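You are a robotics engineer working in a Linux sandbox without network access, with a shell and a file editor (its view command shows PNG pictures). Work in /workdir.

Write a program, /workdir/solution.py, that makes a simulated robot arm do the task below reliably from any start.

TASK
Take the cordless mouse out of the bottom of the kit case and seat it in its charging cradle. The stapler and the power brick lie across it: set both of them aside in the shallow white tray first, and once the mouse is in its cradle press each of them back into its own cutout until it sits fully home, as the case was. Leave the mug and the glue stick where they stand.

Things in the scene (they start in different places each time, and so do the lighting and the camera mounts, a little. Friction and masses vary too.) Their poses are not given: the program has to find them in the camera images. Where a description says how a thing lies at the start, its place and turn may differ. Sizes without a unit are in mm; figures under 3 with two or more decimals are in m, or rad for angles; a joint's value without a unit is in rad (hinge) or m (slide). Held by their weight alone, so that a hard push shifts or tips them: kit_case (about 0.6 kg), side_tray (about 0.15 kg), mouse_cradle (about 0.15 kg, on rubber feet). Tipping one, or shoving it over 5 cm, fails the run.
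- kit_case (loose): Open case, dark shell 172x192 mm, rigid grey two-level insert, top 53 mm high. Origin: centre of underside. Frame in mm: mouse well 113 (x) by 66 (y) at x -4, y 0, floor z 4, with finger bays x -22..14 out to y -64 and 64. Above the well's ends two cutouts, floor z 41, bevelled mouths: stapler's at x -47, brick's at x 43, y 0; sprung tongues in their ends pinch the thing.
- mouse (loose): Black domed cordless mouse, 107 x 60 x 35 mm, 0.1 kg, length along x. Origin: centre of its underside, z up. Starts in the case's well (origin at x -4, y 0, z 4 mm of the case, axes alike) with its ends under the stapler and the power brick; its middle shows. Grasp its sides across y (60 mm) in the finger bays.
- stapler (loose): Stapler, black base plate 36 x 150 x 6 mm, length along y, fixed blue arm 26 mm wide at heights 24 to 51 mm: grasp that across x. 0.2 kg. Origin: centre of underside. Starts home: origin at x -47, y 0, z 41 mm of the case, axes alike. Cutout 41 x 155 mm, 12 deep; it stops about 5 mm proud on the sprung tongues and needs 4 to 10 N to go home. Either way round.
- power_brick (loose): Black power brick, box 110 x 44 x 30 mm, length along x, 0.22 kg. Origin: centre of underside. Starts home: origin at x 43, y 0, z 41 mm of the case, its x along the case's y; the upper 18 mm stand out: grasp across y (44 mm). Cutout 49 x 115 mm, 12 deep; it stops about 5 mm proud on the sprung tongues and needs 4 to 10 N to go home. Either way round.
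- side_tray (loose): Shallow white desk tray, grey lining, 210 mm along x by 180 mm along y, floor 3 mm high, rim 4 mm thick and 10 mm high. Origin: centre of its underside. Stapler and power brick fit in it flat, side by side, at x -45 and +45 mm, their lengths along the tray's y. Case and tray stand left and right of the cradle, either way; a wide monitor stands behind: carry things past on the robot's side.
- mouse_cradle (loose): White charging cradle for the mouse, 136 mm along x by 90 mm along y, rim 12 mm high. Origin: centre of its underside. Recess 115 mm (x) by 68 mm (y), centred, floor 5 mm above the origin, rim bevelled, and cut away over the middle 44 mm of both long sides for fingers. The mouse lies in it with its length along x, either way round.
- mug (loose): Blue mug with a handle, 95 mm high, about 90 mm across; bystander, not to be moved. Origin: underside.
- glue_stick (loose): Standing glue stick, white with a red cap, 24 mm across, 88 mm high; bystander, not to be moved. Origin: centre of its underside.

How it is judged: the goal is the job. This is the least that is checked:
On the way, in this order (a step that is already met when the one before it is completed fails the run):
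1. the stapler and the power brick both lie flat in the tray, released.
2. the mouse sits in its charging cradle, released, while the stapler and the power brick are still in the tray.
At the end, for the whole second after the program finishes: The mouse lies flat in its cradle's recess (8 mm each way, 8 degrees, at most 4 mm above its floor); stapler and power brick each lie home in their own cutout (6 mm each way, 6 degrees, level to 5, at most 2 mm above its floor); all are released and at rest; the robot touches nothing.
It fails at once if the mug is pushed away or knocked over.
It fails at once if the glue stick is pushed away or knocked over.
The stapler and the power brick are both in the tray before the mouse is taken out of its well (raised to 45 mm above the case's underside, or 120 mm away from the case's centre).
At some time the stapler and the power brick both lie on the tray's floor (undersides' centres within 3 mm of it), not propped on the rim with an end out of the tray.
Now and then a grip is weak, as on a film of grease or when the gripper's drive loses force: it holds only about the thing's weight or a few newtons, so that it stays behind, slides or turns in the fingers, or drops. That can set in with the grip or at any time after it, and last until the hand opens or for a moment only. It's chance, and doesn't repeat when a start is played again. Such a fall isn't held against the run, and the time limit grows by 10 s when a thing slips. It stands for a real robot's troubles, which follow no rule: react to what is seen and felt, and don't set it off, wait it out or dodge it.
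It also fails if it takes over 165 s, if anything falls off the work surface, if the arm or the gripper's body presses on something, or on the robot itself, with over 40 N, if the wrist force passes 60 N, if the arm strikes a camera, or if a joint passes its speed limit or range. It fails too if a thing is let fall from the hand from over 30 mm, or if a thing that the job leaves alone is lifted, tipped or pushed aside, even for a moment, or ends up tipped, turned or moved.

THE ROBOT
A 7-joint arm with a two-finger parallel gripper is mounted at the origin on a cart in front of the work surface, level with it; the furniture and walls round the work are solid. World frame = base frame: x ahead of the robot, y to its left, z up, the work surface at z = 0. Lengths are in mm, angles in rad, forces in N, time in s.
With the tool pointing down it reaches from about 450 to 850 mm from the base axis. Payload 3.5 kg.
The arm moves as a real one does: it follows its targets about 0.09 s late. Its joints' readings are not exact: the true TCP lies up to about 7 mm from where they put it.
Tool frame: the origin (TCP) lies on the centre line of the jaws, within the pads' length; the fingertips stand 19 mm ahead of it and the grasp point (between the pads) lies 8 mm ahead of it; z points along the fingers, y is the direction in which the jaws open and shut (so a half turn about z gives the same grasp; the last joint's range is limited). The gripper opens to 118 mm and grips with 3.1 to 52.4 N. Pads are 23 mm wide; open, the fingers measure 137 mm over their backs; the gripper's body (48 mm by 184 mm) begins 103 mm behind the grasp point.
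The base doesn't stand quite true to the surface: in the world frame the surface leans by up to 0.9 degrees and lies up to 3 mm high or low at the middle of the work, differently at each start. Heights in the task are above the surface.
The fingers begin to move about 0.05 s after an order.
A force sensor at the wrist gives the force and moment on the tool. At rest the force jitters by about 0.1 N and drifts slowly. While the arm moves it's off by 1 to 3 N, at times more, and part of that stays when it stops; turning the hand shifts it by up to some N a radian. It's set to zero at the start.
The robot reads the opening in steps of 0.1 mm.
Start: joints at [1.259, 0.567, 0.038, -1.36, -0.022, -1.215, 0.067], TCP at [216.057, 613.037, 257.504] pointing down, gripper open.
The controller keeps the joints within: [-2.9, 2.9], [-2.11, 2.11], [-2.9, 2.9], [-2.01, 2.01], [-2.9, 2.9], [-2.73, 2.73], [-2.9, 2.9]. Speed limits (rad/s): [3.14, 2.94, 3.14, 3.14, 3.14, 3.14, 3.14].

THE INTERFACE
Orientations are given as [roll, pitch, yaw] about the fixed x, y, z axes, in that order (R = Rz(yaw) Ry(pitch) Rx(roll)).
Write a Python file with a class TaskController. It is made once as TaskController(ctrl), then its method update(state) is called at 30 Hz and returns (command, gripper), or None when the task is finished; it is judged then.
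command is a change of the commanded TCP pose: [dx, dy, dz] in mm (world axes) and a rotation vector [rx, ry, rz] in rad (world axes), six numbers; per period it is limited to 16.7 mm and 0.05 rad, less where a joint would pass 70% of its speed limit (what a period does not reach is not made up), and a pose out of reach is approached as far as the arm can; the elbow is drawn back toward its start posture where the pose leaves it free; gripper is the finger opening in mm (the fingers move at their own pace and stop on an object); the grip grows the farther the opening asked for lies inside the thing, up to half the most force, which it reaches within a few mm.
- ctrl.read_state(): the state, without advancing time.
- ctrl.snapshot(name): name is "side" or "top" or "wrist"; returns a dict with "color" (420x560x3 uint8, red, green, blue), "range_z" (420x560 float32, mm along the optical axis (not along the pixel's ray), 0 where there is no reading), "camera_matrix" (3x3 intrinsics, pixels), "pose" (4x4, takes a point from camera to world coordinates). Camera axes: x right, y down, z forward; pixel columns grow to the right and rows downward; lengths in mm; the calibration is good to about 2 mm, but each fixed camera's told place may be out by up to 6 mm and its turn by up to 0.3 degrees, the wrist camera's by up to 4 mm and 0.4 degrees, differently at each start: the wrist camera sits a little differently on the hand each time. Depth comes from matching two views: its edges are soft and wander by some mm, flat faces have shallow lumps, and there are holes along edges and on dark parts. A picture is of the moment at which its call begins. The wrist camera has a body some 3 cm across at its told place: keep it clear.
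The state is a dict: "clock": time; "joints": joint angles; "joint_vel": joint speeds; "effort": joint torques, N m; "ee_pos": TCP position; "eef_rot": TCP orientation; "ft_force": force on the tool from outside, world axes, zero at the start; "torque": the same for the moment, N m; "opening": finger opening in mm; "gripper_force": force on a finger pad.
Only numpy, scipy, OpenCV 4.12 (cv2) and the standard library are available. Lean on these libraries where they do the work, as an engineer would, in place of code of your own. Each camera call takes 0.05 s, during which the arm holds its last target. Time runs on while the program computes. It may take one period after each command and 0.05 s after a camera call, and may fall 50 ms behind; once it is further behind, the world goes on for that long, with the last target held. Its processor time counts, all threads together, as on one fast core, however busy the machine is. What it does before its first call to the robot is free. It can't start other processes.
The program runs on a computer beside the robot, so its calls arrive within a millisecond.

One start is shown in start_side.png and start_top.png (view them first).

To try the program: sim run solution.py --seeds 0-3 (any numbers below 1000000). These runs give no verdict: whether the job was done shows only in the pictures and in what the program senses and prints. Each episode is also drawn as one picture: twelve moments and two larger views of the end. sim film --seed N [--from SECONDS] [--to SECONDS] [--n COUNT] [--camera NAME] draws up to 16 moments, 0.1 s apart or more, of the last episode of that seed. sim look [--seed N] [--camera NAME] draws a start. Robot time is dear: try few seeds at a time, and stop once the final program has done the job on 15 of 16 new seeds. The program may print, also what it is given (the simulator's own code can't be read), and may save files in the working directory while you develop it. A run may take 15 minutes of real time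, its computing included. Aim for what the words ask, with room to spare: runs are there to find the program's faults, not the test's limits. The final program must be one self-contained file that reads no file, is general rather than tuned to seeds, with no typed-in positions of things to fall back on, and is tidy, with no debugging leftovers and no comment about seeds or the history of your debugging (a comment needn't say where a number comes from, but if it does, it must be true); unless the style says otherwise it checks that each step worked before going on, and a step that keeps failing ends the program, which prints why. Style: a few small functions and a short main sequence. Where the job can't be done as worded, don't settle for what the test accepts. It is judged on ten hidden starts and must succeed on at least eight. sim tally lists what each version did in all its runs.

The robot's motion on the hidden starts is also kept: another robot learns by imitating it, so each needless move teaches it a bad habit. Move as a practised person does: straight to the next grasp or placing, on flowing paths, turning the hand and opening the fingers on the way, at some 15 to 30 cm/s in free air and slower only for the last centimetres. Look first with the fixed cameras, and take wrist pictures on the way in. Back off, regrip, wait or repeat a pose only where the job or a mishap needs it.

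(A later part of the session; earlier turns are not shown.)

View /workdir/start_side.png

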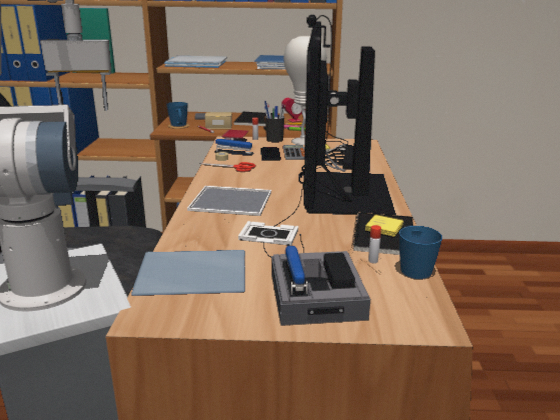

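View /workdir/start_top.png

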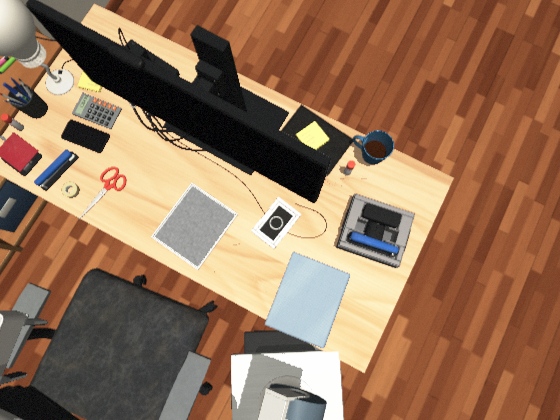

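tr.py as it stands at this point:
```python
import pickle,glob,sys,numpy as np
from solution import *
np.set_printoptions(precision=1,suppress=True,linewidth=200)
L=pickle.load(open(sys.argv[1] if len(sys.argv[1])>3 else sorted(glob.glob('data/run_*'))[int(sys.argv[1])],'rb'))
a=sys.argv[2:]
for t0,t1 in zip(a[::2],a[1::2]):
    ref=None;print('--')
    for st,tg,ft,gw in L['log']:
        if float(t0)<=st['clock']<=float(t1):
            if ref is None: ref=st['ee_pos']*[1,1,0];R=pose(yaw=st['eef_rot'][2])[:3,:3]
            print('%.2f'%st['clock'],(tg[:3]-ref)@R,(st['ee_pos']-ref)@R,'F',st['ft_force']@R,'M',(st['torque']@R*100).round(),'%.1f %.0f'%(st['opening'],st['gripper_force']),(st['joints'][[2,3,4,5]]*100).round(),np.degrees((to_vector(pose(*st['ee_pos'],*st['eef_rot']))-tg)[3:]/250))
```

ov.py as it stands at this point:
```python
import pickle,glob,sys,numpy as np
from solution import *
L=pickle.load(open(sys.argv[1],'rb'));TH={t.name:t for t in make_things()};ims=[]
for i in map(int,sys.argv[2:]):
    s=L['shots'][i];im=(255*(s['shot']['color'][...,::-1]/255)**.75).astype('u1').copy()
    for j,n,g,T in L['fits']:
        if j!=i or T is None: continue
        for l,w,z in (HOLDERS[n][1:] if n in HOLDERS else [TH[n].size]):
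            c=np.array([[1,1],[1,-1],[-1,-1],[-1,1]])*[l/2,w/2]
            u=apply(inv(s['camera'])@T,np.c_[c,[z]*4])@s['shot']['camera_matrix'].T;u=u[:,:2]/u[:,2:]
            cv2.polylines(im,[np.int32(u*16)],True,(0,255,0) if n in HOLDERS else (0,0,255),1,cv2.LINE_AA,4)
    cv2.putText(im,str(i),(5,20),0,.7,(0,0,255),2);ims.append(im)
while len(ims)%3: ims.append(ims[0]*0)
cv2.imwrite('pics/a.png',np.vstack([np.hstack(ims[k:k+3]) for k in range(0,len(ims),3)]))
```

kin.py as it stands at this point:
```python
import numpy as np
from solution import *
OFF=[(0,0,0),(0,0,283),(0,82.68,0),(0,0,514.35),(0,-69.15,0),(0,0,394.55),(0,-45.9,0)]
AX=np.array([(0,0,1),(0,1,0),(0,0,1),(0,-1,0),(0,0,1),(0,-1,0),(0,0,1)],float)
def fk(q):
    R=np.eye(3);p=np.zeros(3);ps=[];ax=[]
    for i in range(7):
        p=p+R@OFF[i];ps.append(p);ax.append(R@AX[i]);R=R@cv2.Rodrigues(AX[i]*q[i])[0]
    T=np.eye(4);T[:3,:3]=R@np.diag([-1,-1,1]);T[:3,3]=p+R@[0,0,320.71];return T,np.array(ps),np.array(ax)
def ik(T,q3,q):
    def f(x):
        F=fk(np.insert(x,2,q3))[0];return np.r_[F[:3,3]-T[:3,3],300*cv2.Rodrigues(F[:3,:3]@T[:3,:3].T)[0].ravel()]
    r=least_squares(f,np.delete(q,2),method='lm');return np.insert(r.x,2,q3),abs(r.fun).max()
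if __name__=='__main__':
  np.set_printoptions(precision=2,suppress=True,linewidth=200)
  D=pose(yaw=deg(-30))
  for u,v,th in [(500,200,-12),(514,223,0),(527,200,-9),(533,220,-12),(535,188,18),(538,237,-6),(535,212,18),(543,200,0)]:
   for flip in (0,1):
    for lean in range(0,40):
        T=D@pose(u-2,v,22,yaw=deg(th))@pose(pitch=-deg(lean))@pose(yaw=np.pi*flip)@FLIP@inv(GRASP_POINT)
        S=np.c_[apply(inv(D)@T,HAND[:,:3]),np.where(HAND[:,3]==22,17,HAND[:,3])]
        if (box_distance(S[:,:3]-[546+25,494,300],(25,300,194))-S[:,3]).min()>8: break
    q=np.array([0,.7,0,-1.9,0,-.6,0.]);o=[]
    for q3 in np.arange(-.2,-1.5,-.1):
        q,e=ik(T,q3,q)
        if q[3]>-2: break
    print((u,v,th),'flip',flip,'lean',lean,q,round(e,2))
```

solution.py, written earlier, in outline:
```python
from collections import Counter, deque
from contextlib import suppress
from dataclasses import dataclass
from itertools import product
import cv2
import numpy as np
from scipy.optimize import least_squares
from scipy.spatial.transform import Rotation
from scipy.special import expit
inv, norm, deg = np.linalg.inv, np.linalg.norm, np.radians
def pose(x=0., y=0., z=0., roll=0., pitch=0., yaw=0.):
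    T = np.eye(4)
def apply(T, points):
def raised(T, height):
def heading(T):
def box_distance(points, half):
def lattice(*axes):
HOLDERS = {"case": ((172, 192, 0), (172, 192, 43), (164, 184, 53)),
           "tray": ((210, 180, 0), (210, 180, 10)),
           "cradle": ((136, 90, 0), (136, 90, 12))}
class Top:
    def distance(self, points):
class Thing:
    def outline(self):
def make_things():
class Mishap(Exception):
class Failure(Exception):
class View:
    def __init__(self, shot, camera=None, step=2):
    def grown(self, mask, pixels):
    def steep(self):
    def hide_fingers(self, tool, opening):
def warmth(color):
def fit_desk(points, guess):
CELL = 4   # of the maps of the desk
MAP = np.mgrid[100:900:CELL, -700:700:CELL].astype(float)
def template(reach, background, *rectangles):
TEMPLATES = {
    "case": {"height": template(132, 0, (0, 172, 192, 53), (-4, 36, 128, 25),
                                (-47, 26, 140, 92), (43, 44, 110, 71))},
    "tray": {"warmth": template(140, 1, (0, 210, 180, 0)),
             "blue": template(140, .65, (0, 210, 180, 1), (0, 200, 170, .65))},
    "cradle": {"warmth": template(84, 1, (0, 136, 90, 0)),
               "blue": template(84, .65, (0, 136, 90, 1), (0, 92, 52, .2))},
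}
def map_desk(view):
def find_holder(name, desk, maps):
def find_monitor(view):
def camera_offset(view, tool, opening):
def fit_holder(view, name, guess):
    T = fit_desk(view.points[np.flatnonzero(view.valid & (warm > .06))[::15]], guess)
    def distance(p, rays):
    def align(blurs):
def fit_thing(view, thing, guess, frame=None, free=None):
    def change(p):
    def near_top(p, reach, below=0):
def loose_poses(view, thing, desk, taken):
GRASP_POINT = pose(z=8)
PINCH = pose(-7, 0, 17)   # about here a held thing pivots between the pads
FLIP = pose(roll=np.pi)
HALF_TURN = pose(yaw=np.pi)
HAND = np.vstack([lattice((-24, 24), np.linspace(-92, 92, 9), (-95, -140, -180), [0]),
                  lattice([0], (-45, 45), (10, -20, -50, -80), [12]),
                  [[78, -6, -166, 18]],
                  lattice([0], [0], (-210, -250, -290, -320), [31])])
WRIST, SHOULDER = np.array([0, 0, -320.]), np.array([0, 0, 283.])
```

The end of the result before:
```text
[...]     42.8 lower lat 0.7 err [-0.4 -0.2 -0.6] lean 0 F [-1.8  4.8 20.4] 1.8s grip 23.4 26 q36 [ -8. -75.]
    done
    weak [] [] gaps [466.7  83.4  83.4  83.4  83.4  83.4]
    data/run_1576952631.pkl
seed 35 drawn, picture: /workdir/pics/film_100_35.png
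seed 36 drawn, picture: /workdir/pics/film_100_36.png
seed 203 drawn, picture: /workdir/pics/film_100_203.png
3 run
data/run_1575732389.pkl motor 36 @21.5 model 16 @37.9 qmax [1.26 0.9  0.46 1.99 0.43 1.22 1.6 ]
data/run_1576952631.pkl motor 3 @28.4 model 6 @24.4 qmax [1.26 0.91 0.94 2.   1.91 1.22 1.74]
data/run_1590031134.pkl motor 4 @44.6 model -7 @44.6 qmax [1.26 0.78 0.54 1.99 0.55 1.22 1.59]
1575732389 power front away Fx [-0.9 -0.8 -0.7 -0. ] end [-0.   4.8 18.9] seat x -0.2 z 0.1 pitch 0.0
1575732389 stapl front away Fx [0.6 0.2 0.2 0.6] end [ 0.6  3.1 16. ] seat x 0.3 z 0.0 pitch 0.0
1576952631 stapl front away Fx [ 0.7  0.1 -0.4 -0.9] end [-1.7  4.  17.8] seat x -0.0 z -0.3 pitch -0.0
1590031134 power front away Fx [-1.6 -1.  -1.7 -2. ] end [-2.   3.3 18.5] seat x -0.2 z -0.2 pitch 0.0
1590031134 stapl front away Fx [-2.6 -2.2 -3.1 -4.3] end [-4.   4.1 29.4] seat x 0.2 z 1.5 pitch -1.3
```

```bash
cd /workdir && grep -A60 '^seed 203' runs.txt | tail -130 | grep ' 2[0-9]\.[0-9] #' | tail -8; python3 tr.py data/run_1590031134.pkl 24.5 25.2 26.7 27.4 | cut -c1-100; python3 ov.py data/run_1590031134.pkl 6 7 8 9 10 11
cat > t16.py <<'E'
import pickle,glob,os,sys,numpy as np
from solution import *
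from kin import fk
np.set_printoptions(precision=2,suppress=True,linewidth=200)
L=pickle.load(open('data/run_1576952631.pkl','rb'));M=Monitor(*L['monitor']);C=M.frame@pose(-M.half[0],-M.half[1]);C[2,3]=0
for st,tg,*_ in L['log'][::3]:
    if not 26.3<st['clock']<29.5: continue
    q=st['joints'];T,ps,ax=fk(q)
    left=ax[5] if ax[5]@np.cross([0,0,1],ps[5])>0 else -ax[5]
    fore=(ps[5]-ps[4])/norm(ps[5]-ps[4]);w=apply(T,WRIST)
    mot=np.array([w+108*left+s*fore for s in (35,0,-35,-70,-105)]);tool=pose(*st['ee_pos'],*st['eef_rot']);S=arm_spheres(tool)
    print('%.1f'%st['clock'],q[[2,4,5]],'w',apply(inv(C),w).round(),'tip',apply(inv(C),mot[1]).round(),'model',apply(inv(C),S[1:3,:3].mean(0)).round(),'fore',fore@C[:3,:3],M.gap(np.c_[mot,np.zeros(5)]).round(),M.gap(S[:6]).round()+9)
R=[]
for f in sorted(glob.glob('data/run_*'),key=os.path.getmtime)[-20:]:
    log=pickle.load(open(f,'rb'))['log']
    for i in range(1,len(log)):
        st=log[i-1][0]
        if log[i-1][3] and not log[i][3] and st['ee_pos'][2]>65 and st['ft_force'][2]>10:
            j=i-1
            while log[j][0]['ee_pos'][2]<st['ee_pos'][2]+12: j-=1
            F=st['ft_force']-np.median([l[0]['ft_force'] for l in log[j-5:j+3]],0);a=np.arctan2(*st['ee_pos'][1::-1]);R.append([np.degrees(a),*(F@pose(yaw=a)[:3,:3])[:2]/F[2]])
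R=np.array(R);print(R[R[:,0].argsort()].T)
E
python3 t16.py
```

View /workdir/pics/a.png

```text
    20.9 #6 case d=[-1.   0.2 -0.4  0.2] mouse seat [ 2.3  0.2  0.2 -0.   0.  -0.2]
    20.0 #6 case d=[-0.8 -0.3 -0.3  0.1] mouse seat [-1.6 -0.  -0.1  0.   0.   0.5]
    23.7 #7 cradle d=[ 0.1  3.7 -3.1  2.5] mouse hand [-0.7  0.2 -2.9  0.   4.3  0.3]
    24.2 #8 cradle d=[-0.1 -0.1 -0.  -0.3] mouse hand [ 0.3 -0.   0.   0.  -0.4 -0. ]
    25.9 #9 cradle d=[ 0.5  0.1  0.3 -0.3] mouse hand [  3.5  -0.1   2.    0.1 -13.3  -0.9]
    26.6 #10 cradle d=[-0.5  0.2 -0.4 -0.1] mouse hand [ 0.7 -0.   0.   0.   0.1  0. ]
    27.9 #11 cradle d=[-0.2 -0.1  0.1  0. ] mouse seat [ 0.2  0.9  0.3 -0.   0.1 -0.2]
    29.6 #12 tray d=[0.3 0.3 0.1 0.1] power brick seat [ 0.1 -0.6  0.   0.1 -0.1 -0.3]
--
24.50 [-0.1  0.4 57.9] [ 0.   0.  61.4] F [-0.7  0.6 -0.6] M [ -6. -24.   1.] 56.2 26 [ -23. -198.  
24.53 [-0.1  0.4 57. ] [ 0.1  0.3 61. ] F [-0.4  0.4 -0.5] M [ -7. -24.   1.] 56.2 26 [ -23. -198.  
24.57 [-0.1  0.4 56.2] [-0.1  0.5 60.3] F [-0.6  0.8 -0.8] M [ -7. -24.   2.] 56.2 26 [ -22. -198.  
24.60 [-0.1  0.4 55.4] [-0.5  0.6 59.4] F [-0.7  0.7 -0.8] M [ -9. -21.   2.] 56.2 26 [ -22. -198.  
24.63 [-0.1  0.4 54.2] [-0.9  0.6 58.5] F [-0.8  0.6 -1.5] M [-10. -22.   2.] 56.2 26 [ -22. -198.  
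24.67 [-0.1  0.4 52.7] [-1.3  0.6 57.6] F [-0.3  1.1 -1. ] M [-10. -19.   1.] 56.2 26 [ -22. -198.  
24.70 [-0.1  0.4 50.5] [-1.3  0.6 56.6] F [-0.5  0.7 -0.6] M [ -9. -18.   1.] 56.2 26 [ -22. -198.  
24.73 [-0.1  0.4 47.4] [-0.8  0.7 55.5] F [-0.   0.8 -0.6] M [ -9. -20.   1.] 56.2 26 [ -22. -198.  
24.77 [-0.1  0.4 44.4] [-0.   0.9 54.1] F [-0.3  0.8 -0.9] M [-10. -20.   2.] 56.2 26 [ -22. -198.  
24.80 [-0.1  0.4 42.2] [ 0.8  1.1 52.2] F [-0.7  0.4 -0.6] M [ -9. -21.   2.] 56.2 26 [ -22. -198.  
24.83 [-0.1  0.4 40.5] [ 1.5  1.4 49.9] F [-0.8  0.4  0.3] M [ -4. -12.   4.] 56.2 26 [ -22. -198.  
24.87 [-0.1  0.4 39.7] [ 1.9  1.6 47.3] F [-1.2  1.1  2.6] M [7. 1. 3.] 56.2 26 [ -22. -198.   44.  
24.90 [-0.1  0.4 39. ] [ 2.2  1.6 44.8] F [-1.7 -0.3  3.1] M [9. 2. 5.] 56.0 26 [ -22. -198.   44.  
24.93 [-0.1  0.4 38.3] [ 2.3  1.6 42.6] F [-2.3  0.7  4.6] M [20. 16.  6.] 56.0 26 [ -22. -198.   44
24.97 [-0.1  0.4 37.5] [ 2.3  1.6 41. ] F [-2.3  1.3  5. ] M [22. 24.  7.] 56.0 26 [ -22. -198.   44
25.00 [-0.1  0.4 36.9] [ 2.4  1.6 39.9] F [-2.6  0.8  6. ] M [21. 29.  8.] 56.0 26 [ -22. -198.   45
25.03 [-0.1  0.4 36.4] [ 2.5  1.7 39.1] F [-2.8  0.4  7.8] M [22. 43.  9.] 56.0 27 [ -22. -198.   45
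25.07 [-0.1  0.4 38.9] [ 2.5  1.7 38.7] F [-2.5 -0.1 17.7] M [38. 87. 13.] 56.0 27 [ -22. -198.   45
25.10 [-0.1  0.4 40. ] [ 2.4  1.7 38.5] F [-1.8 -0.1 20.1] M [41. 75. 12.] 56.0 27 [ -22. -198.   45
25.13 [-0.1  0.4 42.2] [ 2.4  1.7 38.4] F [-1.4 -0.8 17. ] M [15. 55. 13.] 56.2 27 [ -22. -198.   45
25.17 [-0.1  0.4 45.6] [ 2.4  1.7 38.4] F [-1.1 -0.7 17.4] M [21. 57. 13.] 56.2 27 [ -22. -198.   45
25.20 [-0.1  0.4 50. ] [ 2.4  1.7 38.5] F [-1.3 -1.3 10.8] M [-14.  38.  14.] 56.2 27 [ -22. -198.  
--
26.70 [-2.2  0.3 48.2] [ 0.   0.  55.4] F [-1.   0.4 -1. ] M [ -9. -19.   2.] 56.2 26 [ -26. -197.  
26.73 [-2.2  0.3 47.6] [ 0.5  0.6 54.2] F [-1.1  0.1 -1.3] M [-10. -20.   1.] 56.2 26 [ -25. -197.  
26.77 [-2.2  0.3 47. ] [ 0.8  1.  52.6] F [-0.3  1.  -0.4] M [ -7. -23.   1.] 56.2 26 [ -25. -197.  
26.80 [-2.3  0.3 46.6] [ 0.5  1.1 50.9] F [-1.3  0.7 -1.1] M [ -8. -23.   1.] 56.2 26 [ -25. -197.  
26.83 [-2.3  0.3 46.1] [-0.   1.  49.4] F [-0.2  0.9 -0.7] M [ -9. -20.   2.] 56.2 26 [ -25. -197.  
26.87 [-2.3  0.3 45.7] [-0.5  0.8 48.3] F [-0.7  0.4 -0.9] M [-11. -19.   2.] 56.2 26 [ -25. -197.  
26.90 [-2.3  0.3 44.4] [-0.8  0.6 47.4] F [-0.8  0.3 -1. ] M [-10. -19.   1.] 56.2 26 [ -25. -197.  
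26.93 [-2.3  0.3 43.2] [-0.9  0.6 46.9] F [-0.6  0.3 -0.6] M [-10. -21.   1.] 56.2 26 [ -25. -197.  
26.97 [-2.3  0.3 42.2] [-0.9  0.7 46.3] F [-0.8  0.7 -0.2] M [-10. -20.   1.] 56.2 26 [ -25. -197.  
27.00 [-2.3  0.3 41.3] [-0.9  0.7 45.5] F [-0.4  0.6 -0.8] M [ -8. -22.   2.] 56.2 26 [ -25. -198.  
27.03 [-2.3  0.3 40.6] [-0.9  0.8 44.6] F [-0.7  0.1 -0.6] M [ -6. -23.   1.] 56.2 26 [ -25. -198.  
27.07 [-2.3  0.3 39.6] [-1.2  0.7 43.6] F [-0.2  0.3 -0.7] M [ -9. -22.   2.] 56.2 26 [ -25. -198.  
27.10 [-2.3  0.3 38.6] [-1.5  0.6 42.5] F [-1.4  0.1 -2. ] M [ -9. -22.   2.] 56.2 26 [ -25. -198.  
27.13 [-2.3  0.3 37.8] [-1.8  0.5 41.5] F [-0.6  1.3 -1.1] M [-10. -20.   2.] 56.2 26 [ -25. -198.  
27.17 [-2.3  0.3 37.2] [-2.   0.4 40.5] F [-0.1  0.4 -0.6] M [ -9. -20.   2.] 56.2 26 [ -25. -198.  
27.20 [-2.3  0.3 36.7] [-2.1  0.4 39.6] F [-0.4  1.3  1.2] M [ 1. -9.  3.] 56.2 26 [ -25. -198.   48
27.23 [-2.3  0.3 36.4] [-2.3  0.3 38.8] F [-1.   1.3  6.6] M [43. 23.  4.] 56.2 26 [ -25. -198.   48
27.27 [-2.3  0.3 39.3] [-2.4  0.3 38.4] F [-0.1  0.9 24.4] M [89. 77.  4.] 56.2 28 [ -25. -198.   48
27.30 [-2.3  0.3 39.3] [-2.5  0.3 38.1] F [ 1.2  0.9 25.2] M [97. 56.  1.] 56.2 28 [ -25. -198.   48
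27.33 [-2.3  0.3 39.3] [-2.6  0.3 38. ] F [-1.7  0.6  0.1] M [-9. -9.  2.] 57.0 0 [ -25. -198.   48.
27.37 [-2.3  0.3 39.3] [-2.4  0.3 38. ] F [0.5 0.8 1. ] M [ -7. -21.   0.] 61.1 0 [ -25. -198.   48.
27.40 [-2.3  0.3 39.3] [-2.5  0.3 37.9] F [-0.7  0.7 -0.8] M [ -7. -14.   2.] 67.1 0 [ -25. -198.   
26.4 [-0.9   1.14 -0.7 ] w [-130.   -9.  387.] tip [-82.  87. 405.] model [-163.   94.  389.] fore [ 0.72 -0.23 -0.65] 57.0 129.0
26.5 [-0.92  1.09 -0.76] w [-124.   -7.  394.] tip [-80.  91. 408.] model [-157.   96.  396.] fore [ 0.74 -0.24 -0.63] 55.0 123.0
26.6 [-0.93  1.04 -0.82] w [-118.   -5.  400.] tip [-78.  95. 410.] model [-150.   98.  401.] fore [ 0.75 -0.24 -0.62] 52.0 117.0
26.7 [-0.94  0.99 -0.87] w [-112.   -3.  405.] tip [-75.  99. 411.] model [-144.  100.  407.] fore [ 0.76 -0.24 -0.6 ] 49.0 111.0
26.8 [-0.94  0.95 -0.92] w [-106.    0.  409.] tip [-73. 103. 413.] model [-139.  103.  411.] fore [ 0.77 -0.23 -0.59] 46.0 105.0
26.9 [-0.94  0.91 -0.95] w [-101.    2.  413.] tip [-71. 106. 414.] model [-134.  105.  414.] fore [ 0.78 -0.22 -0.59] 44.0 100.0
27.0 [-0.94  0.89 -0.96] w [-98.  -4. 414.] tip [-68. 100. 414.] model [-129.   99.  415.] fore [ 0.78 -0.23 -0.59] 41.0 96.0
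27.1 [-0.93  0.89 -0.94] w [-100.  -21.  415.] tip [-67.  82. 415.] model [-128.   84.  416.] fore [ 0.76 -0.24 -0.6 ] 40.0 94.0
27.2 [-0.92  0.89 -0.91] w [-101.  -45.  416.] tip [-63.  56. 416.] model [-124.   61.  417.] fore [ 0.74 -0.28 -0.62] 37.0 90.0
27.3 [-0.91  0.89 -0.89] w [-95. -68. 415.] tip [-50.  30. 417.] model [-112.   38.  416.] fore [ 0.72 -0.31 -0.62] 25.0 77.0
27.4 [-0.91  0.9  -0.89] w [-84. -91. 415.] tip [-34.   5. 418.] model [-95.  16. 416.] fore [ 0.7  -0.34 -0.62] 12.0 60.0
27.5 [-0.9   0.9  -0.88] w [ -71. -113.  415.] tip [-18. -19. 419.] model [-78.  -5. 417.] fore [ 0.69 -0.37 -0.62] 26.0 43.0
27.6 [-0.88  0.9  -0.88] w [ -55. -131.  415.] tip [  1. -39. 420.] model [-56. -23. 417.] fore [ 0.69 -0.39 -0.61] 34.0 31.0
27.7 [-0.86  0.88 -0.88] w [ -33. -140.  415.] tip [ 23. -48. 420.] model [-32. -32. 417.] fore [ 0.7  -0.39 -0.6 ] 34.0 33.0
27.8 [-0.84  0.85 -0.89] w [ -12. -142.  414.] tip [ 41. -48. 420.] model [-10. -34. 416.] fore [ 0.72 -0.37 -0.59] 24.0 34.0
28.0 [-0.8   0.82 -0.89] w [   5. -140.  413.] tip [ 55. -44. 419.] model [  7. -32. 416.] fore [ 0.73 -0.35 -0.58] 20.0 32.0
28.1 [-0.78  0.8  -0.9 ] w [  17. -137.  411.] tip [ 64. -40. 416.] model [ 19. -29. 414.] fore [ 0.74 -0.33 -0.58] 15.0 29.0
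28.2 [-0.75  0.78 -0.9 ] w [  29. -134.  403.] tip [ 74. -36. 408.] model [ 31. -26. 405.] fore [ 0.75 -0.31 -0.59] 6.0 26.0
28.3 [-0.71  0.76 -0.88] w [  35. -133.  394.] tip [ 78. -34. 398.] model [ 36. -25. 396.] fore [ 0.74 -0.29 -0.61] 3.0 25.0
28.4 [-0.68  0.74 -0.85] w [  37. -132.  386.] tip [ 79. -32. 391.] model [ 39. -24. 389.] fore [ 0.73 -0.28 -0.62] 3.0 24.0
28.5 [-0.66  0.73 -0.83] w [  37. -131.  380.] tip [ 78. -31. 384.] model [ 39. -23. 382.] fore [ 0.72 -0.27 -0.64] 4.0 23.0
28.6 [-0.64  0.71 -0.82] w [  37. -132.  378.] tip [ 76. -31. 382.] model [ 38. -24. 380.] fore [ 0.72 -0.25 -0.65] 5.0 23.0
28.7 [-0.61  0.69 -0.8 ] w [  36. -132.  377.] tip [ 74. -32. 381.] model [ 38. -24. 379.] fore [ 0.71 -0.24 -0.66] 6.0 24.0
28.8 [-0.59  0.68 -0.79] w [  36. -133.  374.] tip [ 73. -32. 379.] model [ 37. -25. 376.] fore [ 0.71 -0.23 -0.67] 8.0 24.0
28.9 [-0.57  0.66 -0.77] w [  35. -133.  369.] tip [ 71. -32. 374.] model [ 37. -25. 372.] fore [ 0.7  -0.22 -0.68] 9.0 25.0
29.0 [-0.55  0.64 -0.76] w [  35. -133.  366.] tip [ 70. -31. 370.] model [ 37. -25. 369.] fore [ 0.69 -0.21 -0.69] 10.0 25.0
29.1 [-0.53  0.63 -0.75] w [  35. -133.  365.] tip [ 69. -31. 369.] model [ 37. -25. 367.] fore [ 0.69 -0.2  -0.7 ] 11.0 25.0
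29.2 [-0.51  0.61 -0.74] w [  35. -133.  365.] tip [ 67. -30. 369.] model [ 37. -25. 367.] fore [ 0.69 -0.19 -0.7 ] 12.0 25.0
29.3 [-0.5   0.59 -0.73] w [  35. -133.  364.] tip [ 66. -30. 369.] model [ 37. -25. 367.] fore [ 0.69 -0.18 -0.71] 13.0 24.0
29.4 [-0.48  0.58 -0.73] w [  35. -133.  364.] tip [ 65. -29. 368.] model [ 37. -25. 366.] fore [ 0.68 -0.17 -0.71] 14.0 24.0
29.5 [-0.47  0.56 -0.72] w [  35. -133.  363.] tip [ 64. -29. 367.] model [ 37. -25. 366.] fore [ 0.68 -0.16 -0.72] 15.0 24.0
[[-33.96 -32.15 -29.31 -28.97 -27.2  -25.61 -24.44 -24.13 -24.13 -24.09 -24.07 -23.83 -22.89 -20.76 -20.7  -20.35 -20.12  11.79  12.19  12.36  12.39  14.72  14.96  16.26  17.55  18.38  19.26  21.
   22.67  22.76  25.66  30.25]
 [ -0.26  -0.21  -0.25  -0.19  -0.13  -0.11  -0.13  -0.15  -0.14  -0.13  -0.17  -0.24  -0.2   -0.19  -0.16  -0.24  -0.18  -0.15  -0.07  -0.09  -0.09  -0.09  -0.15  -0.17  -0.1   -0.1   -0.24  -0.11
   -0.09  -0.03  -0.14  -0.09]
 [  0.11   0.     0.01   0.05  -0.     0.1    0.09   0.12   0.04   0.14   0.13   0.01  -0.05   0.04   0.06   0.04  -0.08   0.1    0.08   0.08   0.02   0.08   0.06   0.06   0.06  -0.02   0.05   0.01
    0.26   0.12   0.09   0.07]]
```

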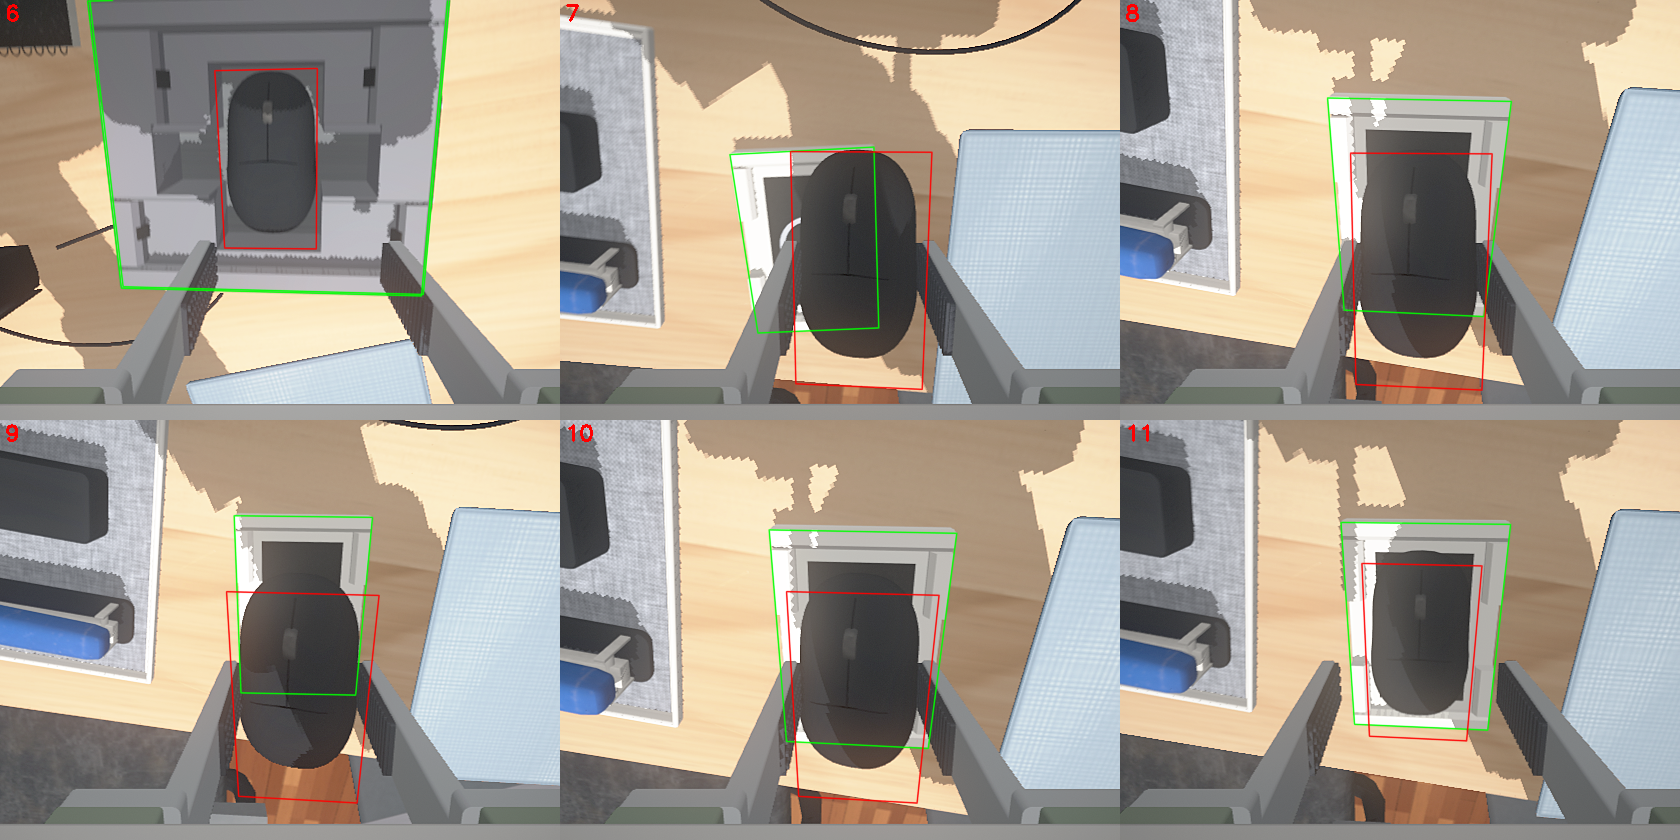

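```bash
cd /workdir && cat > t17.py <<'E'
import pickle,glob,os,sys,numpy as np
from solution import *
np.set_printoptions(precision=1,suppress=True,linewidth=200)
def six(T): return np.r_[T[:3, 3], np.degrees(Rotation.from_matrix(T[:3, :3]).as_euler('xyz'))]
for f in sorted(glob.glob('data/run_*'),key=os.path.getmtime)[-int(sys.argv[1]):]:
    L=pickle.load(open(f,'rb'));log=L['log']
    for i in range(1,len(log)):
        st=log[i-1][0]
        if log[i-1][3] and not log[i][3] and 50<log[i-1][3]<65 and st['gripper_force']>10:
            k=[n for n,s in enumerate(L['shots']) if s['t']<st['clock']][-1];fit={n:T for m,n,g,T in L['fits'] if m==k and T is not None}
            if 'cradle' not in fit: continue
            T=inv(fit['cradle'])@pose(*st['ee_pos'],*st['eef_rot']);tips=apply(T,lattice((-11,11),(-35,35),[19]))
            print(f[-14:-4],'open %.1f'%st['opening'],'Fz %.0f'%st['ft_force'][2],'tool',six(T@FLIP),'tips z',tips[:,2],'x',tips[::2,0],'grasp',six(inv(fit['mouse'])@L['shots'][k]['tool']@FLIP))
E
python3 t17.py 22
```

```text
9526667074 open 57.8 Fz 16 tool [ -8.1   0.3  31.8   0.  -27.    0. ] tips z [ 9.9  9.9 19.9 19.9] x [-9.2 10.4] grasp [-2.5  0.  24.4 -0.   0.1 -0. ]
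9531528130 open 57.5 Fz 16 tool [ -9.   -0.4  31.6   0.  -28.4  -0.1] tips z [ 9.6  9.6 20.1 20.1] x [-9.6  9.8] grasp [-2.1  0.  24.8 -0.   0.2 -0. ]
9549480283 open 57.4 Fz 15 tool [ -5.7  -0.7  33.4  -0.1 -27.4  -0. ] tips z [11.4 11.5 21.5 21.6] x [-6.7 12.8] grasp [ 0.1  0.  25.4 -0.   1.3  0. ]
9570382561 open 57.7 Fz -0 tool [-0.3 -0.2 29.1  4.  -0.1  0. ] tips z [12.6  7.7 12.7  7.8] x [-11.3  10.7] grasp [-0.4 -0.5 23.8  4.  -0.1 -0. ]
9787811366 open 57.4 Fz 17 tool [ -8.    0.2  33.5   0.  -26.3   0. ] tips z [11.6 11.6 21.3 21.3] x [-9.5 10.2] grasp [-1.2  0.  25.6 -0.   0.9 -0. ]
9791925569 open 56.9 Fz -0 tool [ 0.2  0.  32.6  0.  -8.3  0. ] tips z [12.3 12.3 15.4 15.4] x [-7.9 13.8] grasp [ 0.3 -0.  26.8 -0.  -8.3  0. ]
9823214914 open 58.0 Fz 0 tool [-3.9 -1.1 29.5  4.  -0.1 -0.1] tips z [13.   8.1 13.1  8.2] x [-14.8   7.2] grasp [-4.3 -0.5 24.   4.  -0.2 -0. ]
n_85420629 open 57.3 Fz 10 tool [-11.1   1.4  33.1   0.1 -27.3  -0. ] tips z [11.3 11.1 21.3 21.2] x [-12.2   7.4] grasp [-2.5 -0.  25.8 -0.  -0.3 -0. ]
n_94276641 open 58.1 Fz -1 tool [-4.   0.1 29.6  0.  -0.   0. ] tips z [10.6 10.6 10.7 10.6] x [-15.   7.] grasp [-4.  -0.  23.9 -0.  -0.  -0. ]
n_96547740 open 57.5 Fz 1 tool [-3.5  0.1 32.2  0.  -3.6  0. ] tips z [12.5 12.5 13.9 13.9] x [-13.3   8.7] grasp [-2.8  0.  25.7 -0.  -0.6  0. ]
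_328165101 open 58.0 Fz 2 tool [-5.1 -0.1 30.7  0.  -4.5 -0. ] tips z [10.9 10.9 12.6 12.6] x [-14.6   7.4] grasp [-4.  -0.  24.1 -0.   0.1 -0. ]
_336337886 open 57.8 Fz -0 tool [-3.8  0.4 29.8  0.1 -0.   0. ] tips z [10.8 10.8 10.9 10.8] x [-14.8   7.2] grasp [-3.1  0.  24.4 -0.  -0.1  0. ]
_354246944 open 57.8 Fz 2 tool [-13.9  -0.2  31.5  -0.1 -32.8   0.1] tips z [ 9.5  9.6 21.5 21.5] x [-12.8   5.7] grasp [-3.3 -0.  24.3 -0.   0.1  0. ]
_358645021 open 58.1 Fz -0 tool [-3.3 -0.9 29.7  2.  -0.3 -0.1] tips z [11.8  9.4 12.   9.5] x [-14.2   7.8] grasp [-3.8 -0.2 23.9  2.  -0.3 -0. ]
1118925054 open 58.0 Fz 3 tool [ -8.8  -0.2  31.9   0.  -21.8  -0. ] tips z [10.1 10.1 18.3 18.3] x [-11.9   8.5] grasp [-2.4 -0.  24.3 -0.   0.6 -0. ]
1169288356 open 57.4 Fz 3 tool [-3.5  0.1 32.5  0.  -5.   0. ] tips z [12.6 12.6 14.5 14.5] x [-12.8   9.1] grasp [-2.3  0.  25.9 -0.  -0.5  0. ]
1575732389 open 58.0 Fz 2 tool [-1.9  0.9 28.9 -0.   8.9  0.2] tips z [11.8 11.8  8.4  8.4] x [-15.8   5.9] grasp [-3.7 -0.  24.1 -0.  -0.3 -0. ]
1576952631 open 57.4 Fz 1 tool [-11.    0.1  32.6   0.  -29.8  -0. ] tips z [10.7 10.7 21.6 21.6] x [-11.1   8. ] grasp [-2.5  0.  25.2 -0.   0.2  0. ]
1590031134 open 56.2 Fz 7 tool [ 2.  -0.7 35.4  4.1 12.5  0.9] tips z [21.7 16.9 17.  12.1] x [-12.8   8.7] grasp [ 0.5 -0.7 26.4  4.1  9.4  0.7]
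```

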